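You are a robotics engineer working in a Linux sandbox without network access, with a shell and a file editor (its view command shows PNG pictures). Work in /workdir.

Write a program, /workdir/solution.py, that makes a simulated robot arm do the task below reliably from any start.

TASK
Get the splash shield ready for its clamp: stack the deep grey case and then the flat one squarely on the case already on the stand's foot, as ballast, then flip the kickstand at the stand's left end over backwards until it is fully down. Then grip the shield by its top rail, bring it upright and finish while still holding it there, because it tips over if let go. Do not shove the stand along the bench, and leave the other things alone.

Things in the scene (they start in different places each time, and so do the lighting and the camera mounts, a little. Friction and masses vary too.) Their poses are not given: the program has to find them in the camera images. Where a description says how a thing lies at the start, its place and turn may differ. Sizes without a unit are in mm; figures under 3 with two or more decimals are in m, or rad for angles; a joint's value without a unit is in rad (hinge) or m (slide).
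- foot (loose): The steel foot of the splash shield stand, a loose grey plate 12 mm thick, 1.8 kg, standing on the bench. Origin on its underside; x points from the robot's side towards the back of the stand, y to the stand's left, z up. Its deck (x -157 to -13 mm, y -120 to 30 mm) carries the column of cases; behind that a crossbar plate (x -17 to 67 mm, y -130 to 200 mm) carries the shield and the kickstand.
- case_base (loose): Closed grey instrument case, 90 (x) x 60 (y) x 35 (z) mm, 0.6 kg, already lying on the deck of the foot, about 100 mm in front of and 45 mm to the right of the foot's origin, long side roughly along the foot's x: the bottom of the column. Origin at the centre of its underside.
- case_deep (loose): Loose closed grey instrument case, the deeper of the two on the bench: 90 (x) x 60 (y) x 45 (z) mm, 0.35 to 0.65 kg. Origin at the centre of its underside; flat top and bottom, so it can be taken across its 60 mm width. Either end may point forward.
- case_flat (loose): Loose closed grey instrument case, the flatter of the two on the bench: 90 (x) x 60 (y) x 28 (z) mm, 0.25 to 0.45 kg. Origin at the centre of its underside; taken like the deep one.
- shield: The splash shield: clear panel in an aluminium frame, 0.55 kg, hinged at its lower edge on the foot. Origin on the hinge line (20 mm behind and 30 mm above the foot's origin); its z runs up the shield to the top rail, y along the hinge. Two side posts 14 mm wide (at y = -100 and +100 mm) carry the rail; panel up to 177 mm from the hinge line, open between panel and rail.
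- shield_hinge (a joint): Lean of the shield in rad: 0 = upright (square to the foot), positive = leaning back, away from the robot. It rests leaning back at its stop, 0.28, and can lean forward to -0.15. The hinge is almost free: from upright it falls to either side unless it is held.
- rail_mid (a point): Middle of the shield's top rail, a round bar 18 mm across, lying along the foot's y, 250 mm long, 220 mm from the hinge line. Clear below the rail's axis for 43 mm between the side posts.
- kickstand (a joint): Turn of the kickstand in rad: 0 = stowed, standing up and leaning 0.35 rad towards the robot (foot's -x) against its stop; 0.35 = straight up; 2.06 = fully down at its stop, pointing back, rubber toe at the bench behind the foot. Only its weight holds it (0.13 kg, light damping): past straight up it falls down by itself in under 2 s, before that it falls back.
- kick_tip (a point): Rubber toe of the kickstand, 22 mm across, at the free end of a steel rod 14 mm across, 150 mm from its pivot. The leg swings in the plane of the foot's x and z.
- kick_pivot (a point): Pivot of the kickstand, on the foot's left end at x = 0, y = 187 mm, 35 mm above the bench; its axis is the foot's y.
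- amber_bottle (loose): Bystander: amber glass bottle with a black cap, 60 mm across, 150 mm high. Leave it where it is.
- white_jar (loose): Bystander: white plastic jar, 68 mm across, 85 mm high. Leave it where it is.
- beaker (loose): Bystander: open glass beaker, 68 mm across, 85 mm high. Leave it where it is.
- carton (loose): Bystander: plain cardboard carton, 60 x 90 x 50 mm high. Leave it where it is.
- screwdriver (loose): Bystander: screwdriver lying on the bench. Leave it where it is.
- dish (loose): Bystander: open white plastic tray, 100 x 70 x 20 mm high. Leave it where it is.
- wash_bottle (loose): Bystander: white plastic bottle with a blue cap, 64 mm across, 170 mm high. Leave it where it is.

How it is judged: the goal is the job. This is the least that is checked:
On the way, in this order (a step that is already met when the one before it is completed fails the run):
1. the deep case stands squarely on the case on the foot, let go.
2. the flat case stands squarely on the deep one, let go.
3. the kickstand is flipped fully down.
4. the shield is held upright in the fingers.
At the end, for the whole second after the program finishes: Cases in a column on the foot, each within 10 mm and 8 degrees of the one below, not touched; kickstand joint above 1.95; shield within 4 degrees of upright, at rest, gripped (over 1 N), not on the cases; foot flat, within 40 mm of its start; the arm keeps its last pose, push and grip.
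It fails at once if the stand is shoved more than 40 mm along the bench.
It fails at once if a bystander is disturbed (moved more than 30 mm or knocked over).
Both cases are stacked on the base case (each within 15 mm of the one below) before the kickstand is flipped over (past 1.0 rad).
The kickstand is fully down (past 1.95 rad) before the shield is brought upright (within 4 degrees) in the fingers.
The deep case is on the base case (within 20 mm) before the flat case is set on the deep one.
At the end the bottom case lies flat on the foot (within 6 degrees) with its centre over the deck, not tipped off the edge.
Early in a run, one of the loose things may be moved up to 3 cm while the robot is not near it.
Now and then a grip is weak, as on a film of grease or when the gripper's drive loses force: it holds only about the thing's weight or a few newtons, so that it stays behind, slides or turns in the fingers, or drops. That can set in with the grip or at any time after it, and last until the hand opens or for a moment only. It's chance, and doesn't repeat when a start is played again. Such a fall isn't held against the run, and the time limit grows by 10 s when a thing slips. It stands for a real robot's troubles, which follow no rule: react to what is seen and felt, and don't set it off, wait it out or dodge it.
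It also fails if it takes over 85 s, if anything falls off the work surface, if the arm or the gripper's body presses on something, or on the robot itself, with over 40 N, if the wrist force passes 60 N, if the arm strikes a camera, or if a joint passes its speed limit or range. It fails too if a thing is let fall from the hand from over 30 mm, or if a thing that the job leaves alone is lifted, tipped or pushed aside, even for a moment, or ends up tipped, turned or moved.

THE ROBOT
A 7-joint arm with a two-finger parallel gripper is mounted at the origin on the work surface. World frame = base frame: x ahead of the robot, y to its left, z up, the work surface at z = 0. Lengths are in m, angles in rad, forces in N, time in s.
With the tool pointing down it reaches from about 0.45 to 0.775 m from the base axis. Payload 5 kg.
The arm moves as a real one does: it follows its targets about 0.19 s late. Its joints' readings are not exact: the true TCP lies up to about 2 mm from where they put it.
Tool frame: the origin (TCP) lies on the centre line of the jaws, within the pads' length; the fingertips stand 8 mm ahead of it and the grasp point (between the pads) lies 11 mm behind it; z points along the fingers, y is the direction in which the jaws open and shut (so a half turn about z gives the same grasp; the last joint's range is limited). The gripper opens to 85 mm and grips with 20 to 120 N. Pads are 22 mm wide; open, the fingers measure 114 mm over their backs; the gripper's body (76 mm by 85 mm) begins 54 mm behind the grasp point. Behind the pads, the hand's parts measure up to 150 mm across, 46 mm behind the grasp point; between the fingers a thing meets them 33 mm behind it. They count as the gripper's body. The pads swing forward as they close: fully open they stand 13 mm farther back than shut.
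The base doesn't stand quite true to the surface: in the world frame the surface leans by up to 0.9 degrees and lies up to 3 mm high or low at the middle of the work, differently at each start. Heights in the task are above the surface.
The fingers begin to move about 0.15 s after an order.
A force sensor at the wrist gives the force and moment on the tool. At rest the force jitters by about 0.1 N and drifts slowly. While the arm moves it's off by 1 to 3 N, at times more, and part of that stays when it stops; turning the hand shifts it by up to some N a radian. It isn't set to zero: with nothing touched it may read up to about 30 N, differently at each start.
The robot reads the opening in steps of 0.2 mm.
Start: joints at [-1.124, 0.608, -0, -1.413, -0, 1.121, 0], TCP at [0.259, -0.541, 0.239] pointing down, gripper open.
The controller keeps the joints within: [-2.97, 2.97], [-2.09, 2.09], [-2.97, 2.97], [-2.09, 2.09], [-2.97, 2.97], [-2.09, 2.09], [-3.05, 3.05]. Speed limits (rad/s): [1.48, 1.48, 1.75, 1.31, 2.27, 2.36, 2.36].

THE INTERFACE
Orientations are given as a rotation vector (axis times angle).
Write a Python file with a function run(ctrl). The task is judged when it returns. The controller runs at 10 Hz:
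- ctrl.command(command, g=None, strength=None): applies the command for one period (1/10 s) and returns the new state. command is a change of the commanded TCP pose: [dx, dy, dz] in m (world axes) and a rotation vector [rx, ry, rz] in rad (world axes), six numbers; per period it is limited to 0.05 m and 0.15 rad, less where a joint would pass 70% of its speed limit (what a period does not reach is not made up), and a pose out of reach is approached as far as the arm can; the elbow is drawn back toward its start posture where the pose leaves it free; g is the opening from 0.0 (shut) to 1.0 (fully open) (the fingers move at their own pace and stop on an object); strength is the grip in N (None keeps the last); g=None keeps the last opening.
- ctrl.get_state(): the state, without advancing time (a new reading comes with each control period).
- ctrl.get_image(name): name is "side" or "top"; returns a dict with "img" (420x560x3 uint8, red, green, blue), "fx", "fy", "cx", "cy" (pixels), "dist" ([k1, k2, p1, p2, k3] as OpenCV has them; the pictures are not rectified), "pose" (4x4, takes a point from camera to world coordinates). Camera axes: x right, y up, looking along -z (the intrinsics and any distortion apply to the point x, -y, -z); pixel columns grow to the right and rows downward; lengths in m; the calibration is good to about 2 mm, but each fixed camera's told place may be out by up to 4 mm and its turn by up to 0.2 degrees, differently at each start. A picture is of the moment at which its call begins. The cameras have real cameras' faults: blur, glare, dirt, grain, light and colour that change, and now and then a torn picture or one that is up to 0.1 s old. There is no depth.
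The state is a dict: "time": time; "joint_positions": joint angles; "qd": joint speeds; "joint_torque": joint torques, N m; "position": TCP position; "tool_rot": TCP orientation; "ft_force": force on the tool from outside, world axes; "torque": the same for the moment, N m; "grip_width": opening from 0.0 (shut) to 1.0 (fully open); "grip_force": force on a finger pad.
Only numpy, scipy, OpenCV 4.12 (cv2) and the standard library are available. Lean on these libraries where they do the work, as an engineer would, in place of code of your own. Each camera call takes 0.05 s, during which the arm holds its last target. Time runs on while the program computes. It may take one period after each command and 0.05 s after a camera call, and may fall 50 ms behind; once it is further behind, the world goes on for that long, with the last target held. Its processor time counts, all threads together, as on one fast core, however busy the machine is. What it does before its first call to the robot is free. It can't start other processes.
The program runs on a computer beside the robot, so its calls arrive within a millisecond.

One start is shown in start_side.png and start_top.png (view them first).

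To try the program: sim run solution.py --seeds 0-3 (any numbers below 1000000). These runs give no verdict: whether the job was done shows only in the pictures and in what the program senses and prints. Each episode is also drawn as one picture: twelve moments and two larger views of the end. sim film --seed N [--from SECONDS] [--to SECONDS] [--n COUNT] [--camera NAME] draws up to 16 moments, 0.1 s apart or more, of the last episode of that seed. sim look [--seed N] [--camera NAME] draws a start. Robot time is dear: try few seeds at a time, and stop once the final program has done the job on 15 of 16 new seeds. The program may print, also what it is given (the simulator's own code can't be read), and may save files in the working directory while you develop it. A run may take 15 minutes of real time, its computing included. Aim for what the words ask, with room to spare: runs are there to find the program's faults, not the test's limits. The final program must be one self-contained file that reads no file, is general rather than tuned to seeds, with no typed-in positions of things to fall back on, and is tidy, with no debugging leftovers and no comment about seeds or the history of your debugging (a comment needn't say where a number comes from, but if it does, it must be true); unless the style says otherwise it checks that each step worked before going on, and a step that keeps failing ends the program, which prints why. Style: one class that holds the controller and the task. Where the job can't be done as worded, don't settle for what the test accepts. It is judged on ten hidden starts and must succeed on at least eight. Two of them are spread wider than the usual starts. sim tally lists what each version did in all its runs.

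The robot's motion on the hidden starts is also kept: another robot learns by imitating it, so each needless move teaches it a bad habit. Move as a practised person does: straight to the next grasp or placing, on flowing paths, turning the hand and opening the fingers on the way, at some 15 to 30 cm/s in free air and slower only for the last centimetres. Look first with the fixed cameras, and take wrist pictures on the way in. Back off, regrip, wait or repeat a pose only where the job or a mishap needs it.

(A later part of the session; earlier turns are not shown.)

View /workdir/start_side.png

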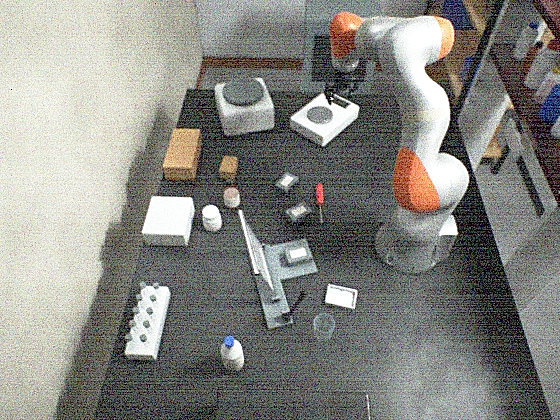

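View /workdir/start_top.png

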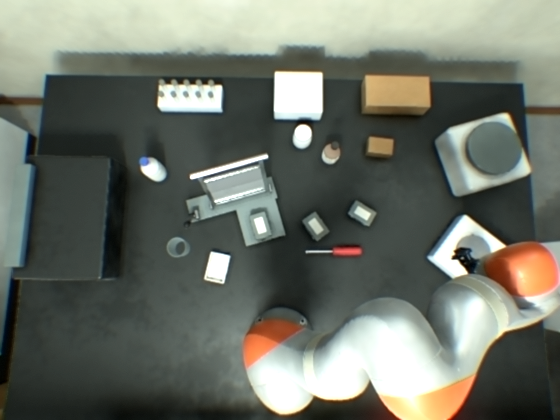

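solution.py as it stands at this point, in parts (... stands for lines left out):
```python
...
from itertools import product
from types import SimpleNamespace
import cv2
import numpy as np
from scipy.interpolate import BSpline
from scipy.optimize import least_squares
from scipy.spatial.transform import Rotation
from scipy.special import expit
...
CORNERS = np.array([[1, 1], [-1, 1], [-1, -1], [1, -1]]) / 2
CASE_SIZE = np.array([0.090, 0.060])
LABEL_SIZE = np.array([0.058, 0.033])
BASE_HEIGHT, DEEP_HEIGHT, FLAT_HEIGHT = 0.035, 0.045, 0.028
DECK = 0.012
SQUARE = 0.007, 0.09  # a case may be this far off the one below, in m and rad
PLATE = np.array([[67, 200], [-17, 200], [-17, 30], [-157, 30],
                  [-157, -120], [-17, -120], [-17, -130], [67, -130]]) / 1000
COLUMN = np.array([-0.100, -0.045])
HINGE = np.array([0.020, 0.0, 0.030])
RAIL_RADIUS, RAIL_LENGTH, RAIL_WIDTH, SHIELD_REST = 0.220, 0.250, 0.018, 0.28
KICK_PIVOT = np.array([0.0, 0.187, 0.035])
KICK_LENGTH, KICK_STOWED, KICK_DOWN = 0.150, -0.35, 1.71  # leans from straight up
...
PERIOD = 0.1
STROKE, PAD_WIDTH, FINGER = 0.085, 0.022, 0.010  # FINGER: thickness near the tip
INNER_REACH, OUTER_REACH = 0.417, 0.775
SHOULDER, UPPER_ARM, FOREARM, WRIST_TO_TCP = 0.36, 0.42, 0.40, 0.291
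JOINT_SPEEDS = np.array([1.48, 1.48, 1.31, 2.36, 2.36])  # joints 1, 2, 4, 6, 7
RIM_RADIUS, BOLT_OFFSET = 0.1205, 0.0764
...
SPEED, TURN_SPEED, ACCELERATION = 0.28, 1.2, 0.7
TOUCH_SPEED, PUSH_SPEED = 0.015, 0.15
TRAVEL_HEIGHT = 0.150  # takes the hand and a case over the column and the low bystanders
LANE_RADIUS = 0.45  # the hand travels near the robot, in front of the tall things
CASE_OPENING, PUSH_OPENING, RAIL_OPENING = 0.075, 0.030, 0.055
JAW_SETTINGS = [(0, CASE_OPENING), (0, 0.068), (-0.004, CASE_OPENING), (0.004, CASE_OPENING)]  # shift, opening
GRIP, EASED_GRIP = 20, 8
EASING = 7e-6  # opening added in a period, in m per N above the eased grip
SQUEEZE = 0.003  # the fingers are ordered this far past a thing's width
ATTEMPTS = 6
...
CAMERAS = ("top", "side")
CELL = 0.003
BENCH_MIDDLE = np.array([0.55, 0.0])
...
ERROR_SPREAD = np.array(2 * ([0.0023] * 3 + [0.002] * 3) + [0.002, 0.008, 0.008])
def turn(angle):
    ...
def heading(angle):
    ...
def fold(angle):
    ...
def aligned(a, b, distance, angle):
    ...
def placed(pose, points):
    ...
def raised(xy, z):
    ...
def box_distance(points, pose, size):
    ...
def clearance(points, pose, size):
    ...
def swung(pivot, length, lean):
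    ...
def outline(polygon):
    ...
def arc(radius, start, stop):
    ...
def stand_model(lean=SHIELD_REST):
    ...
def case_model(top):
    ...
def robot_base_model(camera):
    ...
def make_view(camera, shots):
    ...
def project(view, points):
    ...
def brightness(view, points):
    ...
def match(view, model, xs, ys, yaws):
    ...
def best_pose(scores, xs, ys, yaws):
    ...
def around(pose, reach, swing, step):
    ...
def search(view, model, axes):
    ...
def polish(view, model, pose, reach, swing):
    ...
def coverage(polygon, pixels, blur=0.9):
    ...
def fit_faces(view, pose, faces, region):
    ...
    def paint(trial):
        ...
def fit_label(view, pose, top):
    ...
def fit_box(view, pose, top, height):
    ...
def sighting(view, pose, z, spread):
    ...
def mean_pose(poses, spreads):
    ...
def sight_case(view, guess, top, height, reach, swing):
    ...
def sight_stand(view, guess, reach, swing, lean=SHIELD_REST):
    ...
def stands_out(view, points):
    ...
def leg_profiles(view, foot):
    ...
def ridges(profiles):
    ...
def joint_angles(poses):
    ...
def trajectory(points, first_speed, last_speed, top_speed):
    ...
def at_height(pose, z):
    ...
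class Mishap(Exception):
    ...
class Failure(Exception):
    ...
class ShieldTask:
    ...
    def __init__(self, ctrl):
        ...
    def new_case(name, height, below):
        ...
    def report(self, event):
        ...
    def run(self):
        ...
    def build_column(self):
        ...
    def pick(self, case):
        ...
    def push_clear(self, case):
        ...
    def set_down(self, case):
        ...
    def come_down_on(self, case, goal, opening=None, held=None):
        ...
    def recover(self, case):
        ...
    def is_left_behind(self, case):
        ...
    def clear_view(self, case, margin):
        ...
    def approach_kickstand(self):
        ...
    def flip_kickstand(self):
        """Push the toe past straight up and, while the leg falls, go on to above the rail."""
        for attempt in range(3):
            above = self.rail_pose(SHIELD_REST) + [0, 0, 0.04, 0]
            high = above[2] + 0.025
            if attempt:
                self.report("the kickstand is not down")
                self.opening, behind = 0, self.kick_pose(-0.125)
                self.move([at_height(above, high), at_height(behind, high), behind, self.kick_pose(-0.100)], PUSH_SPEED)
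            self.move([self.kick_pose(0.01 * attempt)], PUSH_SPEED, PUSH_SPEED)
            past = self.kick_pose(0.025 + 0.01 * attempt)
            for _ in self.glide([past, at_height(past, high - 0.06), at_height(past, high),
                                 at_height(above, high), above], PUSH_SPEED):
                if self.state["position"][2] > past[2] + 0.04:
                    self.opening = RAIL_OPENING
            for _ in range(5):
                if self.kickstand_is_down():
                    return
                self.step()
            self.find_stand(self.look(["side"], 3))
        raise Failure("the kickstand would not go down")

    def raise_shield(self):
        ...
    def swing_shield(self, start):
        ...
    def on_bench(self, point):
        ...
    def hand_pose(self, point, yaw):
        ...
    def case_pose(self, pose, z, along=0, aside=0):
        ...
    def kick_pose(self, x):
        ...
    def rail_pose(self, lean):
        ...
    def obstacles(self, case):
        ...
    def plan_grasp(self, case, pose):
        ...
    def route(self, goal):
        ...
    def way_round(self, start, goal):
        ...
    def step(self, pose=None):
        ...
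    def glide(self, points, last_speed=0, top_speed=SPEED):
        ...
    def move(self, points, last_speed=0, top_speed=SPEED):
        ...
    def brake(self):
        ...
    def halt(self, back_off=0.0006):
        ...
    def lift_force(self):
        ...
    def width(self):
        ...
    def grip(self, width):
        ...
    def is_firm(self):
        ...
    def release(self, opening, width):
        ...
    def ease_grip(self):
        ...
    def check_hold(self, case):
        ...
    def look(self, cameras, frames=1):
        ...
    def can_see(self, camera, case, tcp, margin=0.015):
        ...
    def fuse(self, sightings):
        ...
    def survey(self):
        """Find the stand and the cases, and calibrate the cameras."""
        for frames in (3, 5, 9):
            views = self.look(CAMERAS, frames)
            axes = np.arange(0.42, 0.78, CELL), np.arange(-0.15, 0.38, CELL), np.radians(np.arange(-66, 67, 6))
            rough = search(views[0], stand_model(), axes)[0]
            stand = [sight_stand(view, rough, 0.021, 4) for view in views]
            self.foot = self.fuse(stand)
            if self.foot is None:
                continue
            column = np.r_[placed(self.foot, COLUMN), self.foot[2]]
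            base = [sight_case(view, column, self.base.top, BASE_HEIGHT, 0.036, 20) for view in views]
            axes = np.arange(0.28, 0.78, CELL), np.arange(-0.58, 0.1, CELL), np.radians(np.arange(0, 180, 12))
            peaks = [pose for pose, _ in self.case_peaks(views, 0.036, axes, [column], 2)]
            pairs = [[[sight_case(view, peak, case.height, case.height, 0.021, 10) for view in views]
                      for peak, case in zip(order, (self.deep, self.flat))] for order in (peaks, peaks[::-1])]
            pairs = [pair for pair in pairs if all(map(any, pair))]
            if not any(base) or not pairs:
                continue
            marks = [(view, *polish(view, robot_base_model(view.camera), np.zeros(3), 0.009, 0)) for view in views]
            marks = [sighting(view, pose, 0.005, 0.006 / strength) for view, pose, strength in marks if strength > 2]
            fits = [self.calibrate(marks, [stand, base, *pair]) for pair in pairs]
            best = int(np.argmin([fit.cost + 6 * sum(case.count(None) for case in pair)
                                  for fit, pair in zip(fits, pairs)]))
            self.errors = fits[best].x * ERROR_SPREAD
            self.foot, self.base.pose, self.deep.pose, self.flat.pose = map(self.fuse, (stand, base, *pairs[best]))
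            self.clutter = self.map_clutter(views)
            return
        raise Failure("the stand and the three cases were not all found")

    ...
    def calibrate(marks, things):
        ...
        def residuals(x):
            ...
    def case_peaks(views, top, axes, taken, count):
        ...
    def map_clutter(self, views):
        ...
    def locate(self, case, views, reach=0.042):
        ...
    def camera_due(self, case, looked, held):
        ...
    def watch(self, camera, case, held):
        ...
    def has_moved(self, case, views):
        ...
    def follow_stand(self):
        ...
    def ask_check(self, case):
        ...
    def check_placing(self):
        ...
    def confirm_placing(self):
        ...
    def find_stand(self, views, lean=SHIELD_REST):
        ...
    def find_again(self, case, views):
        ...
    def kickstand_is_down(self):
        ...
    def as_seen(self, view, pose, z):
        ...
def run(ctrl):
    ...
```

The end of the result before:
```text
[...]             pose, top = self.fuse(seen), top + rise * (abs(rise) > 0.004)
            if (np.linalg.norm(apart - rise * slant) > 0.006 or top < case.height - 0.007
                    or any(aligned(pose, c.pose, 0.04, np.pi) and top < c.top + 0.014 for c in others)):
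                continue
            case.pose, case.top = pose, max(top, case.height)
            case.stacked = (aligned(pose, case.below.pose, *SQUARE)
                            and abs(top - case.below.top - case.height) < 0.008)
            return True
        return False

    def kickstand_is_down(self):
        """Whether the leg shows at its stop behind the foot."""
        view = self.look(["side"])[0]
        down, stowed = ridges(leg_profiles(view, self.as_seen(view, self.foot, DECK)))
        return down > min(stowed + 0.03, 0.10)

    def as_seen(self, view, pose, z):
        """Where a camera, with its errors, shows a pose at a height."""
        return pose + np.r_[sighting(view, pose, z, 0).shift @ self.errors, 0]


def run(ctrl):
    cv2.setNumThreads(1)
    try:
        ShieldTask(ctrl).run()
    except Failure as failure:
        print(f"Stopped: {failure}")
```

```bash
cd /workdir && python - <<'E'
s=open('solution.py').read()
a="""                self.move([at_height(above, high), at_height(behind, high), behind, self.kick_pose(-0.100)], PUSH_SPEED)
"""
b="""                self.move([at_height(above, high), at_height(behind, high), behind, self.kick_pose(-0.100)],
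                          PUSH_SPEED)
"""
assert a in s; s=s.replace(a,b)
a="""            marks = [(view, *polish(view, robot_base_model(view.camera), np.zeros(3), 0.009, 0)) for view in views]
            marks = [sighting(view, pose, 0.005, 0.006 / strength) for view, pose, strength in marks if strength > 2]
"""
b="""            rims = [polish(view, robot_base_model(view.camera), np.zeros(3), 0.009, 0) for view in views]
            marks = [sighting(view, pose, 0.005, 0.006 / strength)
                     for view, (pose, strength) in zip(views, rims) if strength > 2]
"""
assert a in s; s=s.replace(a,b)
open('solution.py','w').write(s)
E
awk 'length>115{print FILENAME": "FNR}' solution.py; sim run solution.py --seeds 200-207
```

```text
seed 200: ran (23.6 s, 0.45 s of it while the program computed)
  peaks (forces smoothed over 0.04 s; joint_speed as a share of its limit): {'wrist_N': 15.27, 'joint_speed': 0.59}
  printed:
    2.5 s: the deep case has been moved
    22.3 s: the shield is held upright
seed 201: ran (22.99 s, 0.49 s of it while the program computed)
  peaks (forces smoothed over 0.04 s; joint_speed as a share of its limit): {'wrist_N': 22.72, 'joint_speed': 0.55}
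  printed:
    21.7 s: the shield is held upright
seed 202: ran (21.88 s, 0.68 s of it while the program computed)
  peaks (forces smoothed over 0.04 s; joint_speed as a share of its limit): {'wrist_N': 17.63, 'joint_speed': 0.55}
  printed:
    2.9 s: the flat case has been moved
    20.6 s: the shield is held upright
seed 203: ran (22.72 s, 0.52 s of it while the program computed)
  peaks (forces smoothed over 0.04 s; joint_speed as a share of its limit): {'wrist_N': 16.9, 'joint_speed': 0.56}
  printed:
    1.9 s: the deep case has been moved
    21.4 s: the shield is held upright
seed 204: ran (24.32 s, 0.67 s of it while the program computed)
  peaks (forces smoothed over 0.04 s; joint_speed as a share of its limit): {'wrist_N': 19.23, 'joint_speed': 0.56}
  printed:
    23.0 s: the shield is held upright
seed 205: ran (25.22 s, 1.12 s of it while the program computed)
  peaks (forces smoothed over 0.04 s; joint_speed as a share of its limit): {'wrist_N': 19.73, 'joint_speed': 0.58}
  printed:
    6.1 s: the flat case has been moved
    23.9 s: the shield is held upright
seed 206: ran (24.07 s, 0.87 s of it while the program computed)
  peaks (forces smoothed over 0.04 s; joint_speed as a share of its limit): {'wrist_N': 22.14, 'joint_speed': 0.49}
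  printed:
    2.5 s: the deep case has been moved
    22.8 s: the shield is held upright
seed 207: ran (23.27 s, 0.78 s of it while the program computed)
  peaks (forces smoothed over 0.04 s; joint_speed as a share of its limit): {'wrist_N': 13.94, 'joint_speed': 0.56}
  printed:
    22.0 s: the shield is held upright
seed 200 drawn, picture: /workdir/pics/film_93_200.png
seed 201 drawn, picture: /workdir/pics/film_93_201.png
seed 202 drawn, picture: /workdir/pics/film_93_202.png
seed 203 drawn, picture: /workdir/pics/film_93_203.png
seed 204 drawn, picture: /workdir/pics/film_93_204.png
seed 205 drawn, picture: /workdir/pics/film_93_205.png
seed 206 drawn, picture: /workdir/pics/film_93_206.png
seed 207 drawn, picture: /workdir/pics/film_93_207.png
8 run
```

View /workdir/pics/film_93_200.png

```bash
cd /workdir && cat > ends.py <<'E'
import sys,cv2,glob,numpy as np
seeds=sys.argv[2:]
rows=[]
for s in seeds:
    f=sorted(glob.glob(f'pics/film_*_{s}.png'),key=lambda p:int(p.split('_')[1]))[-1]
    im=cv2.imread(f)[675:]
    cv2.putText(im,s,(10,60),0,1,(0,0,255),2)
    rows.append(im)
out=np.vstack(rows); print(out.shape); cv2.imwrite(sys.argv[1],out)
E
python ends.py e1.png 200 201 202 203; python ends.py e2.png 204 205 206 207; sim tally | tail -25
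```

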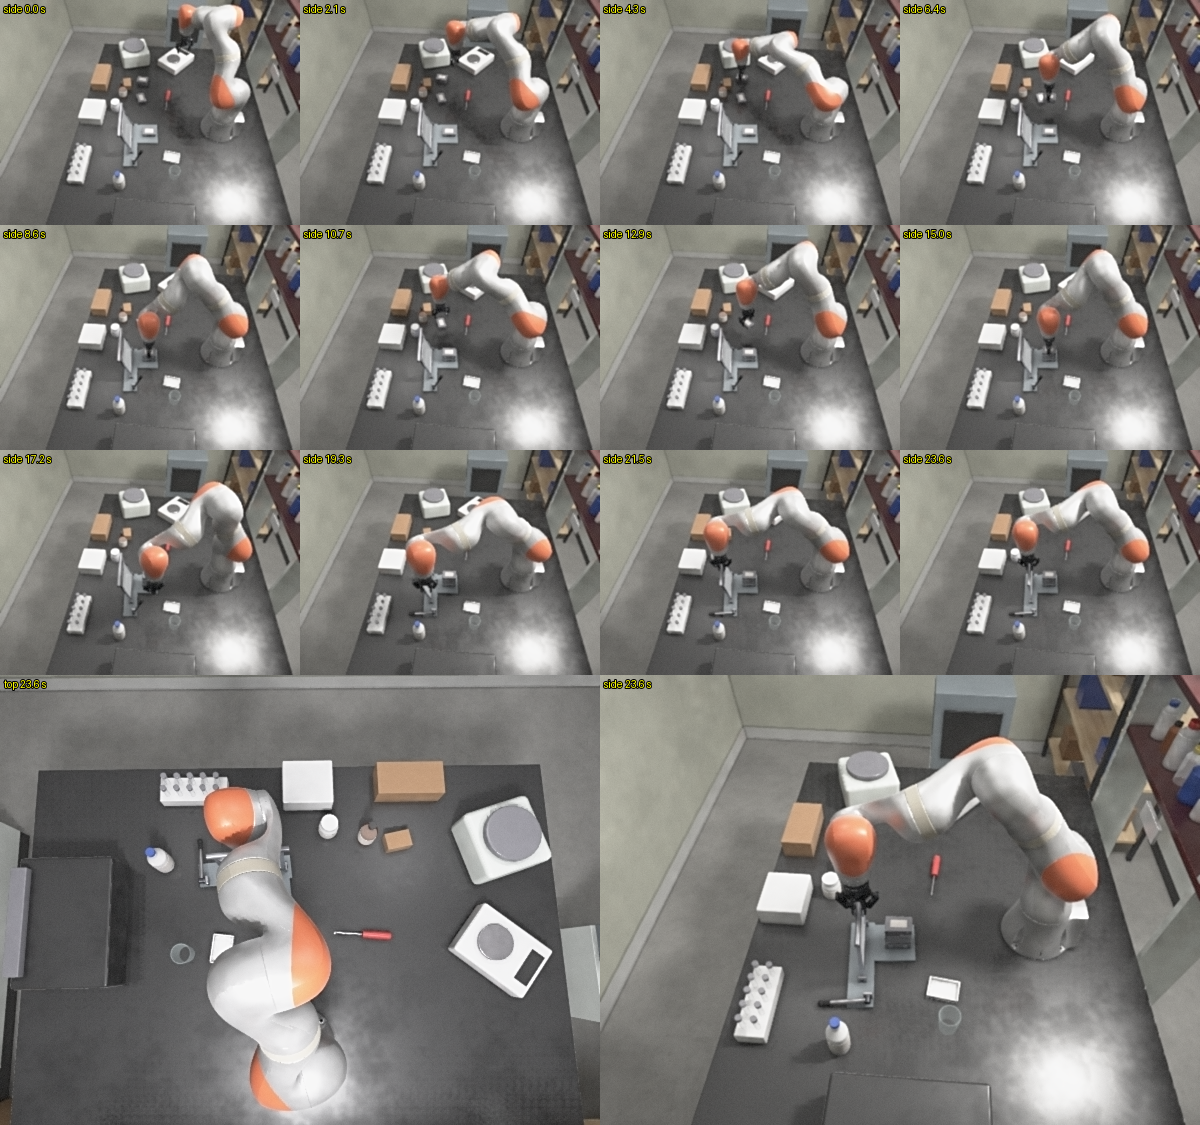

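```text
(1800, 1200, 3)
(1800, 1200, 3)
versions 1-1: 12 runs
version 2, grab.py: 36 runs, on seeds 12-47; peak wrist force 0 N, highest fall 0 mm, largest shift of a thing to be left alone 0 mm
version 3, probe.py: 1 runs, on seeds 33; peak wrist force 60 N, highest fall 0 mm, largest shift of a thing to be left alone 0 mm
version 4, dev.py: 1 runs, on seeds 33; peak wrist force 39 N, highest fall 0 mm, largest shift of a thing to be left alone 0 mm
version 5, dev.py: 3 runs, on seeds 33-35; peak wrist force 61 N, highest fall 0 mm, largest shift of a thing to be left alone 0 mm
version 6, dev.py: 7 runs, on seeds 34,36-40; peak wrist force 62 N, highest fall 1 mm, largest shift of a thing to be left alone 16 mm
version 7, probe.py: 1 runs, on seeds 39; peak wrist force 13 N, highest fall 0 mm, largest shift of a thing to be left alone 0 mm
version 8, dev.py: 10 runs, on seeds 19,29,34,36; peak wrist force 91 N, highest fall 10 mm, largest shift of a thing to be left alone 0 mm
version 9, dev.py: 9 runs, on seeds 19,100-107; peak wrist force 34 N, highest fall 0 mm, largest shift of a thing to be left alone 0 mm
version 10, inj.py: 1 runs, on seeds 41; peak wrist force 38 N, highest fall 0 mm, largest shift of a thing to be left alone 0 mm
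version 11, inj.py: 1 runs, on seeds 43; peak wrist force 17 N, highest fall 1 mm, largest shift of a thing to be left alone 0 mm
version 12, inj.py: 3 runs, on seeds 44-46; peak wrist force 22 N, highest fall 97 mm, largest shift of a thing to be left alone 0 mm
version 13, solution.py as it stands: 8 runs, on seeds 200-207; peak wrist force 23 N, highest fall 0 mm, largest shift of a thing to be left alone 0 mm
```

```bash
cd /workdir && cat > ends.py <<'E'
import sys,cv2,glob,numpy as np
tiles=[]
for s in sys.argv[2:]:
    f=sorted(glob.glob(f'pics/film_*_{s}.png'),key=lambda p:int(p.split('_')[1]))[-1]
    im=cv2.imread(f)[675+130:675+400,600+150:600+420]
    im=cv2.resize(im,None,fx=1.7,fy=1.7,interpolation=cv2.INTER_CUBIC)
    cv2.putText(im,s,(10,30),0,1,(0,0,255),2)
    tiles.append(im)
while len(tiles)%4: tiles.append(0*tiles[0])
cv2.imwrite(sys.argv[1],np.vstack([np.hstack(tiles[i:i+4]) for i in range(0,len(tiles),4)]))
E
python ends.py e1.png 200 201 202 203 204 205 206 207
```

View /workdir/e1.png

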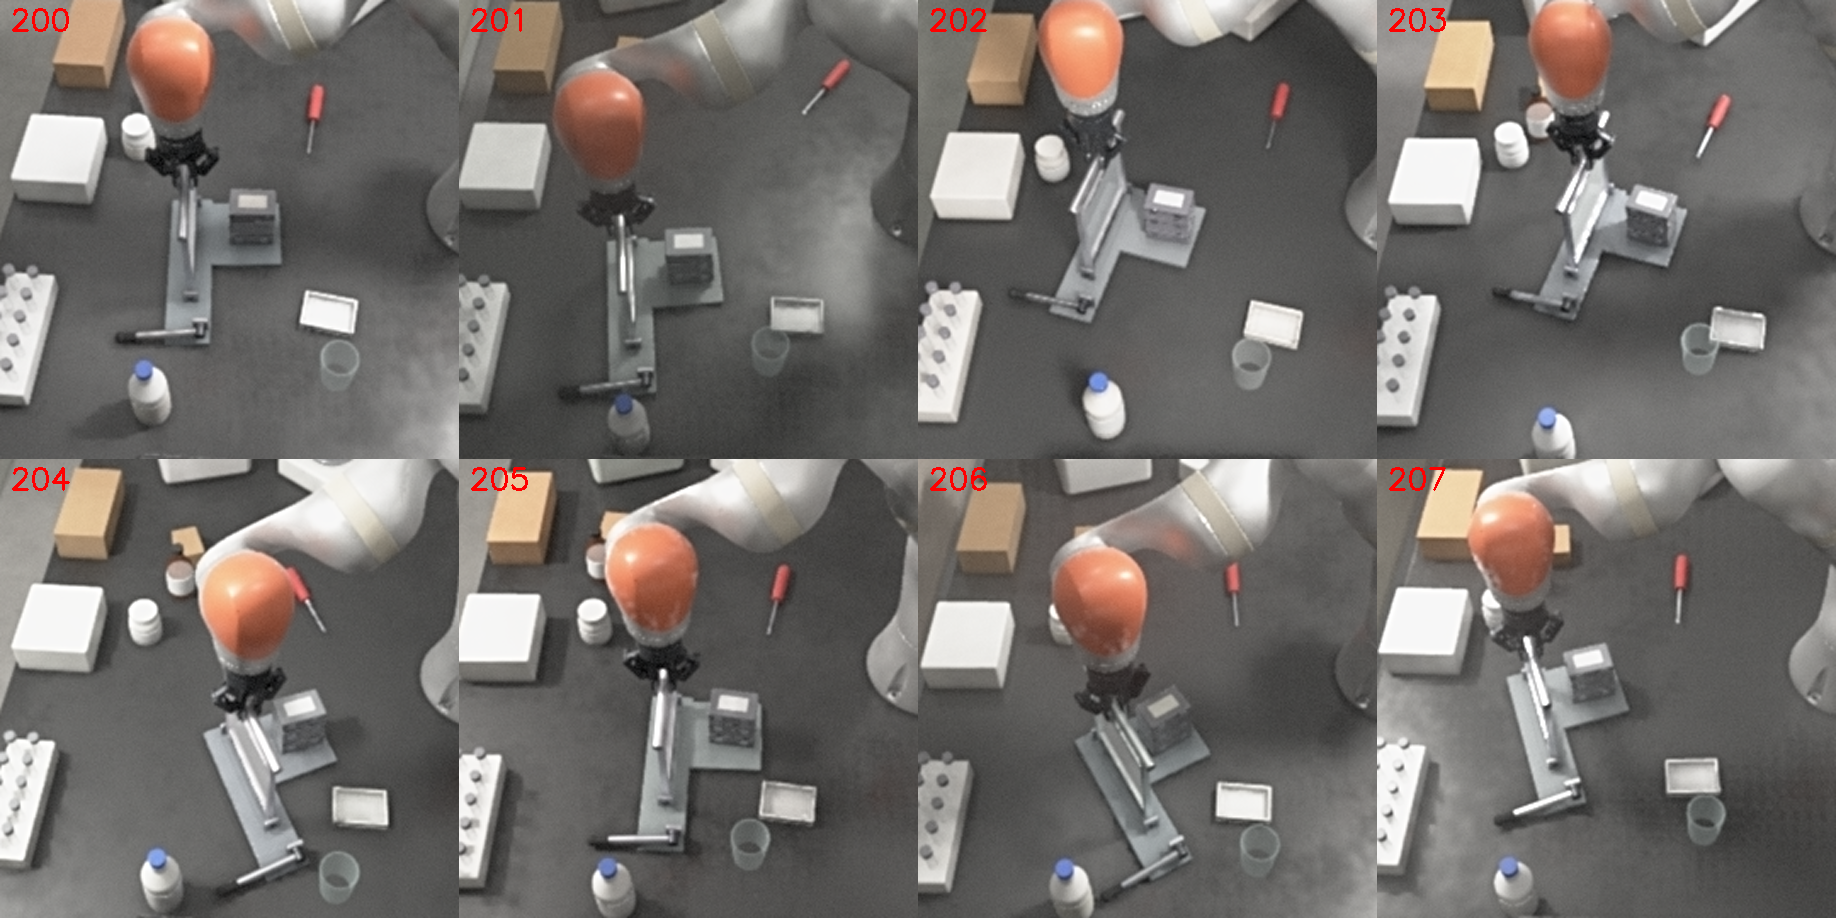

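```bash
cd /workdir && sim run solution.py --seeds 208-215 | grep -v drawn; python ends.py e2.png 208 209 210 211 212 213 214 215; sim tally | tail -1
```

View /workdir/e2.png

```text
seed 208: ran (23.68 s, 0.58 s of it while the program computed)
  peaks (forces smoothed over 0.04 s; joint_speed as a share of its limit): {'wrist_N': 25.31, 'joint_speed': 0.57}
  printed:
    5.3 s: the flat case has been moved
    22.4 s: the shield is held upright
seed 209: ran (22.23 s, 0.53 s of it while the program computed)
  peaks (forces smoothed over 0.04 s; joint_speed as a share of its limit): {'wrist_N': 17.55, 'joint_speed': 0.51}
  printed:
    20.9 s: the shield is held upright
seed 210: ran (23.97 s, 0.97 s of it while the program computed)
  peaks (forces smoothed over 0.04 s; joint_speed as a share of its limit): {'wrist_N': 20.41, 'joint_speed': 0.55}
  printed:
    2.6 s: the deep case has been moved
    22.7 s: the shield is held upright
seed 211: ran (23.75 s, 0.6 s of it while the program computed)
  peaks (forces smoothed over 0.04 s; joint_speed as a share of its limit): {'wrist_N': 20.67, 'joint_speed': 0.57}
  printed:
    6.0 s: the flat case has been moved
    22.4 s: the shield is held upright
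seed 212: ran (21.86 s, 0.56 s of it while the program computed)
  peaks (forces smoothed over 0.04 s; joint_speed as a share of its limit): {'wrist_N': 23.73, 'joint_speed': 0.55}
  printed:
    1.7 s: the flat case has been moved
    20.6 s: the shield is held upright
seed 213: ran (21.66 s, 0.56 s of it while the program computed)
  peaks (forces smoothed over 0.04 s; joint_speed as a share of its limit): {'wrist_N': 19.24, 'joint_speed': 0.58}
  printed:
    8.5 s: the flat case has been moved
    20.4 s: the shield is held upright
seed 214: ran (23.17 s, 0.62 s of it while the program computed)
  peaks (forces smoothed over 0.04 s; joint_speed as a share of its limit): {'wrist_N': 18.79, 'joint_speed': 0.55}
  printed:
    21.9 s: the shield is held upright
seed 215: ran (21.63 s, 0.88 s of it while the program computed)
  peaks (forces smoothed over 0.04 s; joint_speed as a share of its limit): {'wrist_N': 18.72, 'joint_speed': 0.54}
  printed:
    20.3 s: the shield is held upright
8 run
version 13, solution.py as it stands: 16 runs, on seeds 200-215; peak wrist force 25 N, highest fall 0 mm, largest shift of a thing to be left alone 0 mm
```

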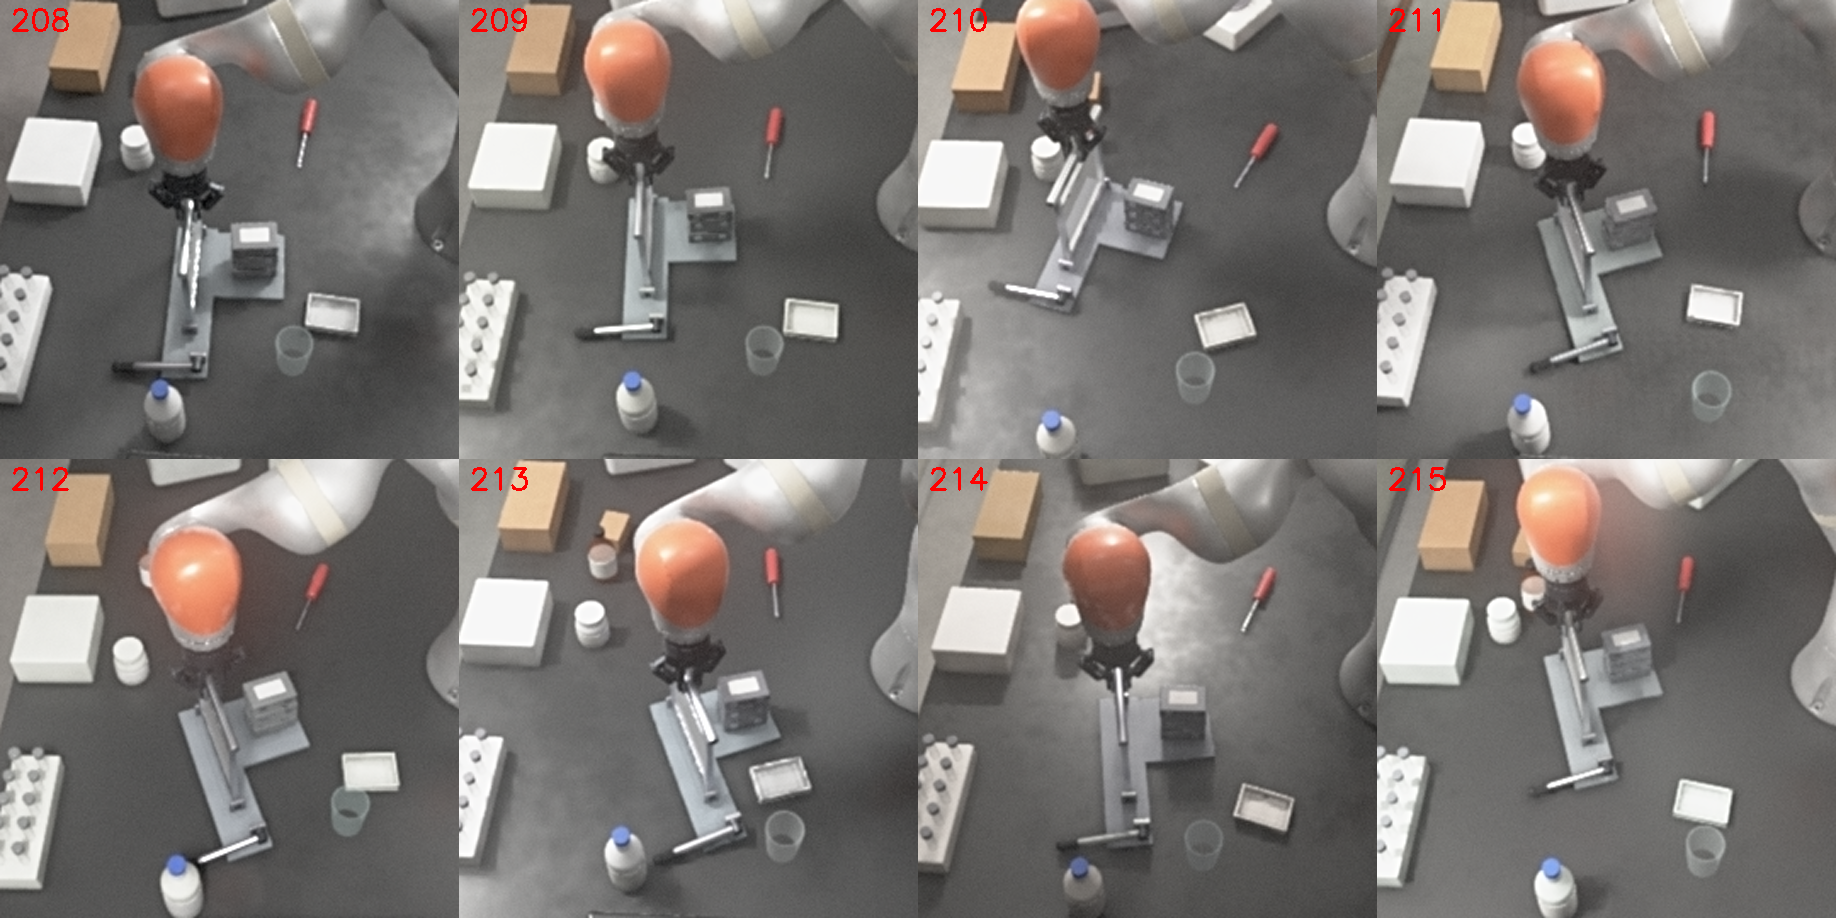

